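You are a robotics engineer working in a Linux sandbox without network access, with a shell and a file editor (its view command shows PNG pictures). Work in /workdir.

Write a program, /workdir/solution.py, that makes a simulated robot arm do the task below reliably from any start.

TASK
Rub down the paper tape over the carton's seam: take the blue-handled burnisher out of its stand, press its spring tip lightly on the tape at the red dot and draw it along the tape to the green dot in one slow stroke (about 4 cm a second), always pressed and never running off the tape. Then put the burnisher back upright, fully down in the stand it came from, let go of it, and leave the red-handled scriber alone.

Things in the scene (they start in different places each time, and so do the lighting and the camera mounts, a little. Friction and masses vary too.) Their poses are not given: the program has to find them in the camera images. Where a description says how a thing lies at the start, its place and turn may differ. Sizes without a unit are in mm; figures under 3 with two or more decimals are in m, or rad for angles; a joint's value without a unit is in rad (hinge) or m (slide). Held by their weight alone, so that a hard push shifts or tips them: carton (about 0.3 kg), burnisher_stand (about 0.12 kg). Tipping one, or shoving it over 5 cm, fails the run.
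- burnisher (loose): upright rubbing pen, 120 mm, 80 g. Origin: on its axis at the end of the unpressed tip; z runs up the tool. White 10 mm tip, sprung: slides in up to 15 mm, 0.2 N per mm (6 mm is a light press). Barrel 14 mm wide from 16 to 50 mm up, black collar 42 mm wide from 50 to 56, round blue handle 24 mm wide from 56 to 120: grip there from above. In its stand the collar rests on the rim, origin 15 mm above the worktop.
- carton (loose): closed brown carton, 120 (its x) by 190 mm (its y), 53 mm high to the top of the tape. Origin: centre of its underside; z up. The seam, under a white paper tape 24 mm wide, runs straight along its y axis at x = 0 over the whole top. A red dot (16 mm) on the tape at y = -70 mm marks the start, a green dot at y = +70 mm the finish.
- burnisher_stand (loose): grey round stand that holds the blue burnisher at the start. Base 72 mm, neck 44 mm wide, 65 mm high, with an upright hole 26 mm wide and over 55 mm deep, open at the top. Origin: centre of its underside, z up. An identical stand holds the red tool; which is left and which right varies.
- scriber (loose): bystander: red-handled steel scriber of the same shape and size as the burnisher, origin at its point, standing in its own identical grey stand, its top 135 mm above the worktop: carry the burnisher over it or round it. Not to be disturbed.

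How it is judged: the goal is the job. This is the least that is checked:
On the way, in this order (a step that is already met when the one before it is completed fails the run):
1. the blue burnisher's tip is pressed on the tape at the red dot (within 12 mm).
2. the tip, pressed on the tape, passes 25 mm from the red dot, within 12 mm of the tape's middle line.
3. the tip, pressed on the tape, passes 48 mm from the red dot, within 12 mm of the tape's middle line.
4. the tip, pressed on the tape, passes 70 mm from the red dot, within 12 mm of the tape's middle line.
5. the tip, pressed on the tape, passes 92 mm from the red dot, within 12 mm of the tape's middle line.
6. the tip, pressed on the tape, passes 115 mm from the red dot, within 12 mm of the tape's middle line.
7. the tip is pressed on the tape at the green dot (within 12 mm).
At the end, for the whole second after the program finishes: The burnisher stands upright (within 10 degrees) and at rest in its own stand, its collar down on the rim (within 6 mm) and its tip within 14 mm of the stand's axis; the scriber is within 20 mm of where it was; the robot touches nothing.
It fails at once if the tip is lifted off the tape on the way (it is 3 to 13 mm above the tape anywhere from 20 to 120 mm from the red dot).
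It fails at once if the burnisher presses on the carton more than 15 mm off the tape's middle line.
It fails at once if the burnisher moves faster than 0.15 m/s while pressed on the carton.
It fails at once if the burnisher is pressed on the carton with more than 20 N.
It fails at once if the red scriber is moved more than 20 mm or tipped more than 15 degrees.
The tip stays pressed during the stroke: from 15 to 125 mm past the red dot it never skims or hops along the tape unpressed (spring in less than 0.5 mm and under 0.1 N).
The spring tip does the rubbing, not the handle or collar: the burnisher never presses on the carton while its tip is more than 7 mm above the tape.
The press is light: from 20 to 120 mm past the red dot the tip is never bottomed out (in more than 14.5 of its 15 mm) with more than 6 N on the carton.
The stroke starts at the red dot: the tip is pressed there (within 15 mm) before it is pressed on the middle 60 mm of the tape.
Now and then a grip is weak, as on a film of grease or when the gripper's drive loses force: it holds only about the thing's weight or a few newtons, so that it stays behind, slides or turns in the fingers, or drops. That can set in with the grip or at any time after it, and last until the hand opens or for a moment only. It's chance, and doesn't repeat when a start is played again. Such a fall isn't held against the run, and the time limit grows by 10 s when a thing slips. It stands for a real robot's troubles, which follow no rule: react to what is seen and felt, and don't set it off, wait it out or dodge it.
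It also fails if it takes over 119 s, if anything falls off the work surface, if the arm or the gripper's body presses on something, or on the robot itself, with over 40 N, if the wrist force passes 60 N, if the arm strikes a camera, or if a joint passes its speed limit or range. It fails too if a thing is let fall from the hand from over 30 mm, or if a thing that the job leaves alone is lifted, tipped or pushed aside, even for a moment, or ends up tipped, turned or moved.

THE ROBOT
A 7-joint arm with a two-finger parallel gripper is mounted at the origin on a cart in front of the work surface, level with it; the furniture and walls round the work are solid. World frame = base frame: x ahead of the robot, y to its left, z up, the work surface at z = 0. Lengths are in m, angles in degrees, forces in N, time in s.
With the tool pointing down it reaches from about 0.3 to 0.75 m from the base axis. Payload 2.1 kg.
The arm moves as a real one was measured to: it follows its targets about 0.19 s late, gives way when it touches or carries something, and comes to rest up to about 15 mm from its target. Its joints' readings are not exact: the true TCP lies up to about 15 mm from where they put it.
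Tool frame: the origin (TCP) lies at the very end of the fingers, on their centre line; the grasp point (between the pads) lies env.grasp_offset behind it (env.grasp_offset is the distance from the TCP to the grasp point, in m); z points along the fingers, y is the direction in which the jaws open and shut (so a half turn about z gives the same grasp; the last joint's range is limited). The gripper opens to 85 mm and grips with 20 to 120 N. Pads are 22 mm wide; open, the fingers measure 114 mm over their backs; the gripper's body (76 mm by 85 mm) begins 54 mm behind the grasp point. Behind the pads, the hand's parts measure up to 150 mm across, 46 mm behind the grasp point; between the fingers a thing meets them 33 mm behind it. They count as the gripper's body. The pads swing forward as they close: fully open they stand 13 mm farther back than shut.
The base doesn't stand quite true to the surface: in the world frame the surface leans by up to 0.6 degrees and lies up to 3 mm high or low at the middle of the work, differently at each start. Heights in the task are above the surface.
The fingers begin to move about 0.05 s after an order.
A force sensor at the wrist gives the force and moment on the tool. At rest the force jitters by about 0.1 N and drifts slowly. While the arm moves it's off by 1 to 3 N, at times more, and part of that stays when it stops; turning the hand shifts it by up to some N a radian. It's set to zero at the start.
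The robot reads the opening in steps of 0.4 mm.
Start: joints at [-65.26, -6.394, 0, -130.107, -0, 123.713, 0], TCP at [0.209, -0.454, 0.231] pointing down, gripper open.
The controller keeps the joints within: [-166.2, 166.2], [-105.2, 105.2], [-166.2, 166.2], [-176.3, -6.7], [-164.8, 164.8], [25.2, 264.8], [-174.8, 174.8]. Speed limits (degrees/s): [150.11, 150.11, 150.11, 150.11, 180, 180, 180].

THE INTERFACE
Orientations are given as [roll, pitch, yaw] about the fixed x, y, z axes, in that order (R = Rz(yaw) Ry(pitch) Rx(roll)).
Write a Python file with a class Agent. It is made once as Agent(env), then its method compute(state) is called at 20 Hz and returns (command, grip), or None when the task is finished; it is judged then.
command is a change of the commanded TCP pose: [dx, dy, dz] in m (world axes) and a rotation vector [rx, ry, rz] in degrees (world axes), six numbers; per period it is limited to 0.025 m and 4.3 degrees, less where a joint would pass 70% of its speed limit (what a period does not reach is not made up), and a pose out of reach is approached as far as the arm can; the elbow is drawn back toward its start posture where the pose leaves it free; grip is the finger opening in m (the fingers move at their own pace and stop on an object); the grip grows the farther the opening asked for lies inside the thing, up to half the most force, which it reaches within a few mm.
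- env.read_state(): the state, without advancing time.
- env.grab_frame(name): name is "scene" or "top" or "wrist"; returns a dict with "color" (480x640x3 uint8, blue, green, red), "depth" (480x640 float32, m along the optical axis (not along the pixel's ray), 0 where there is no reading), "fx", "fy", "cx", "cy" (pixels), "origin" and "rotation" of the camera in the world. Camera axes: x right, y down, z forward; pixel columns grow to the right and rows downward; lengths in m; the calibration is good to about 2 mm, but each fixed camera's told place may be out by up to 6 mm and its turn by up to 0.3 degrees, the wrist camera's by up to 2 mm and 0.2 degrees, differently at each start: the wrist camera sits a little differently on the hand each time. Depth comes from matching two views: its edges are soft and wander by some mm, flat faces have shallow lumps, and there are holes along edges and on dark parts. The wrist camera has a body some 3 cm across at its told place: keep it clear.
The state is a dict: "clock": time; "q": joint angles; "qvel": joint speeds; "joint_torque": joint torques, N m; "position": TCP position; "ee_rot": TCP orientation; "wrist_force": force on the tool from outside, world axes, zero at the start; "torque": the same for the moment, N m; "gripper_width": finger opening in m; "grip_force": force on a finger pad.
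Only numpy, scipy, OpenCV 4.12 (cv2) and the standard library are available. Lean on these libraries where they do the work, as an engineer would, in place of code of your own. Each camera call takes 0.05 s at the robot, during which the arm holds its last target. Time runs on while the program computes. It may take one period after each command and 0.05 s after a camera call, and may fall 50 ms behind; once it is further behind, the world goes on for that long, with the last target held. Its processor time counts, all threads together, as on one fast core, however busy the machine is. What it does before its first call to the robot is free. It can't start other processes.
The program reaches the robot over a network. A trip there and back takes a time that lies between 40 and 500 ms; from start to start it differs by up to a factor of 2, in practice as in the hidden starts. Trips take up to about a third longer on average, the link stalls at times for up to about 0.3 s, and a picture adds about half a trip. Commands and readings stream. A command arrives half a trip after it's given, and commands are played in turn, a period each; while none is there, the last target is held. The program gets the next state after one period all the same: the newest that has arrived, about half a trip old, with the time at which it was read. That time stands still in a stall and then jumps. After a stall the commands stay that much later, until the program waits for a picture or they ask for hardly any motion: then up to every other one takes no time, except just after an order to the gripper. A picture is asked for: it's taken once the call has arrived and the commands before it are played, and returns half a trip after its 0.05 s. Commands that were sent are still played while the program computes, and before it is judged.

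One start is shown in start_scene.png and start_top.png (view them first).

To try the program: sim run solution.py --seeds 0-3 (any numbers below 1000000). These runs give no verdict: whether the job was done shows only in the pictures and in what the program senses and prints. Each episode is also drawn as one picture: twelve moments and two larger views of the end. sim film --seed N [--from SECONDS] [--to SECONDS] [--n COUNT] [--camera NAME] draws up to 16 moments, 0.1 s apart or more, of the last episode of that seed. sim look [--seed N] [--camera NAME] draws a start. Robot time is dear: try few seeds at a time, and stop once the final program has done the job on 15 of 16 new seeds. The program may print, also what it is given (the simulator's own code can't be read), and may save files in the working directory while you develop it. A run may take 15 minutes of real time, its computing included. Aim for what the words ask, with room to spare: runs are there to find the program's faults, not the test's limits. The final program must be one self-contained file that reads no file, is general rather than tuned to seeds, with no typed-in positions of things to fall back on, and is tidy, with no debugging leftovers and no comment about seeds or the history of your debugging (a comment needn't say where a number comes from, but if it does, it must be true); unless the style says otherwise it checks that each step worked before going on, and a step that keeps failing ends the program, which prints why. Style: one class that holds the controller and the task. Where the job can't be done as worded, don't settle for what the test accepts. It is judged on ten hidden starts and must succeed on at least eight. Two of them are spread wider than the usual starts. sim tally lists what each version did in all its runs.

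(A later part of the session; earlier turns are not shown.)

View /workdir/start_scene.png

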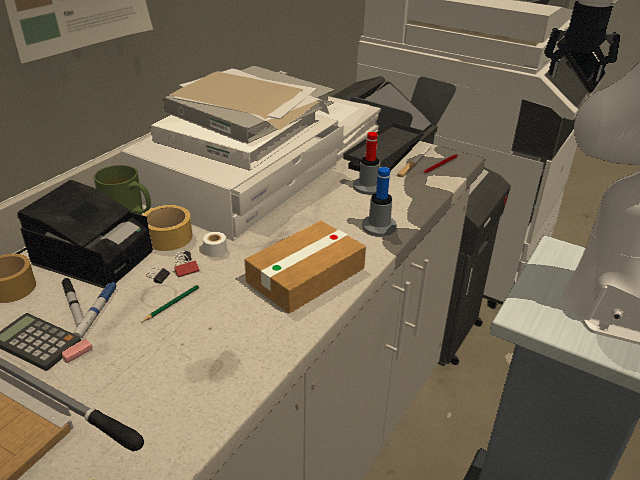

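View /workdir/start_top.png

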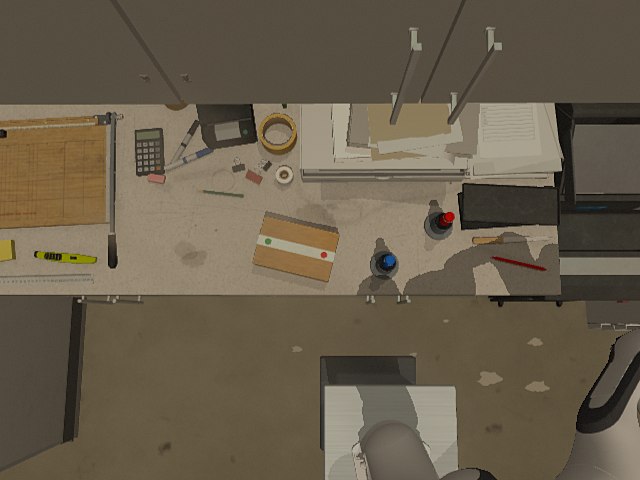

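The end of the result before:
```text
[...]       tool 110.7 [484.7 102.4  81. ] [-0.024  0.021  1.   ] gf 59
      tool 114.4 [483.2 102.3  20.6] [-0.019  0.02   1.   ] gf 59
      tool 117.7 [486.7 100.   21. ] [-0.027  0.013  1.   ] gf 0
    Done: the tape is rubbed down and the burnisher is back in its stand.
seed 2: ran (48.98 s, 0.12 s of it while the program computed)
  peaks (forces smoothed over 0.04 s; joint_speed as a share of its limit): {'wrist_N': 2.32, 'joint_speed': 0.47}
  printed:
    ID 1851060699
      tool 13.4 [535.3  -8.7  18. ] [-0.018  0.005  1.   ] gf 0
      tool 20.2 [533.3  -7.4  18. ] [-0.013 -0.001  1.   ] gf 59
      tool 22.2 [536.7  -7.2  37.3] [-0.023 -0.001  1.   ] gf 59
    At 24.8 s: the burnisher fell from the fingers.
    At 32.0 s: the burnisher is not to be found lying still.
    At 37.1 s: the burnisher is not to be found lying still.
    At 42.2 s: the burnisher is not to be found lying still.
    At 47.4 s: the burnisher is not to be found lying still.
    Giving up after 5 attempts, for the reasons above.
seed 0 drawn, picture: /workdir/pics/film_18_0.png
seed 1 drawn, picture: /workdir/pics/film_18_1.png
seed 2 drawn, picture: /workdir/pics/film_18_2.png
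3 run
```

View /workdir/pics/film_18_0.png

View /workdir/pics/film_18_1.png

View /workdir/pics/film_18_2.png

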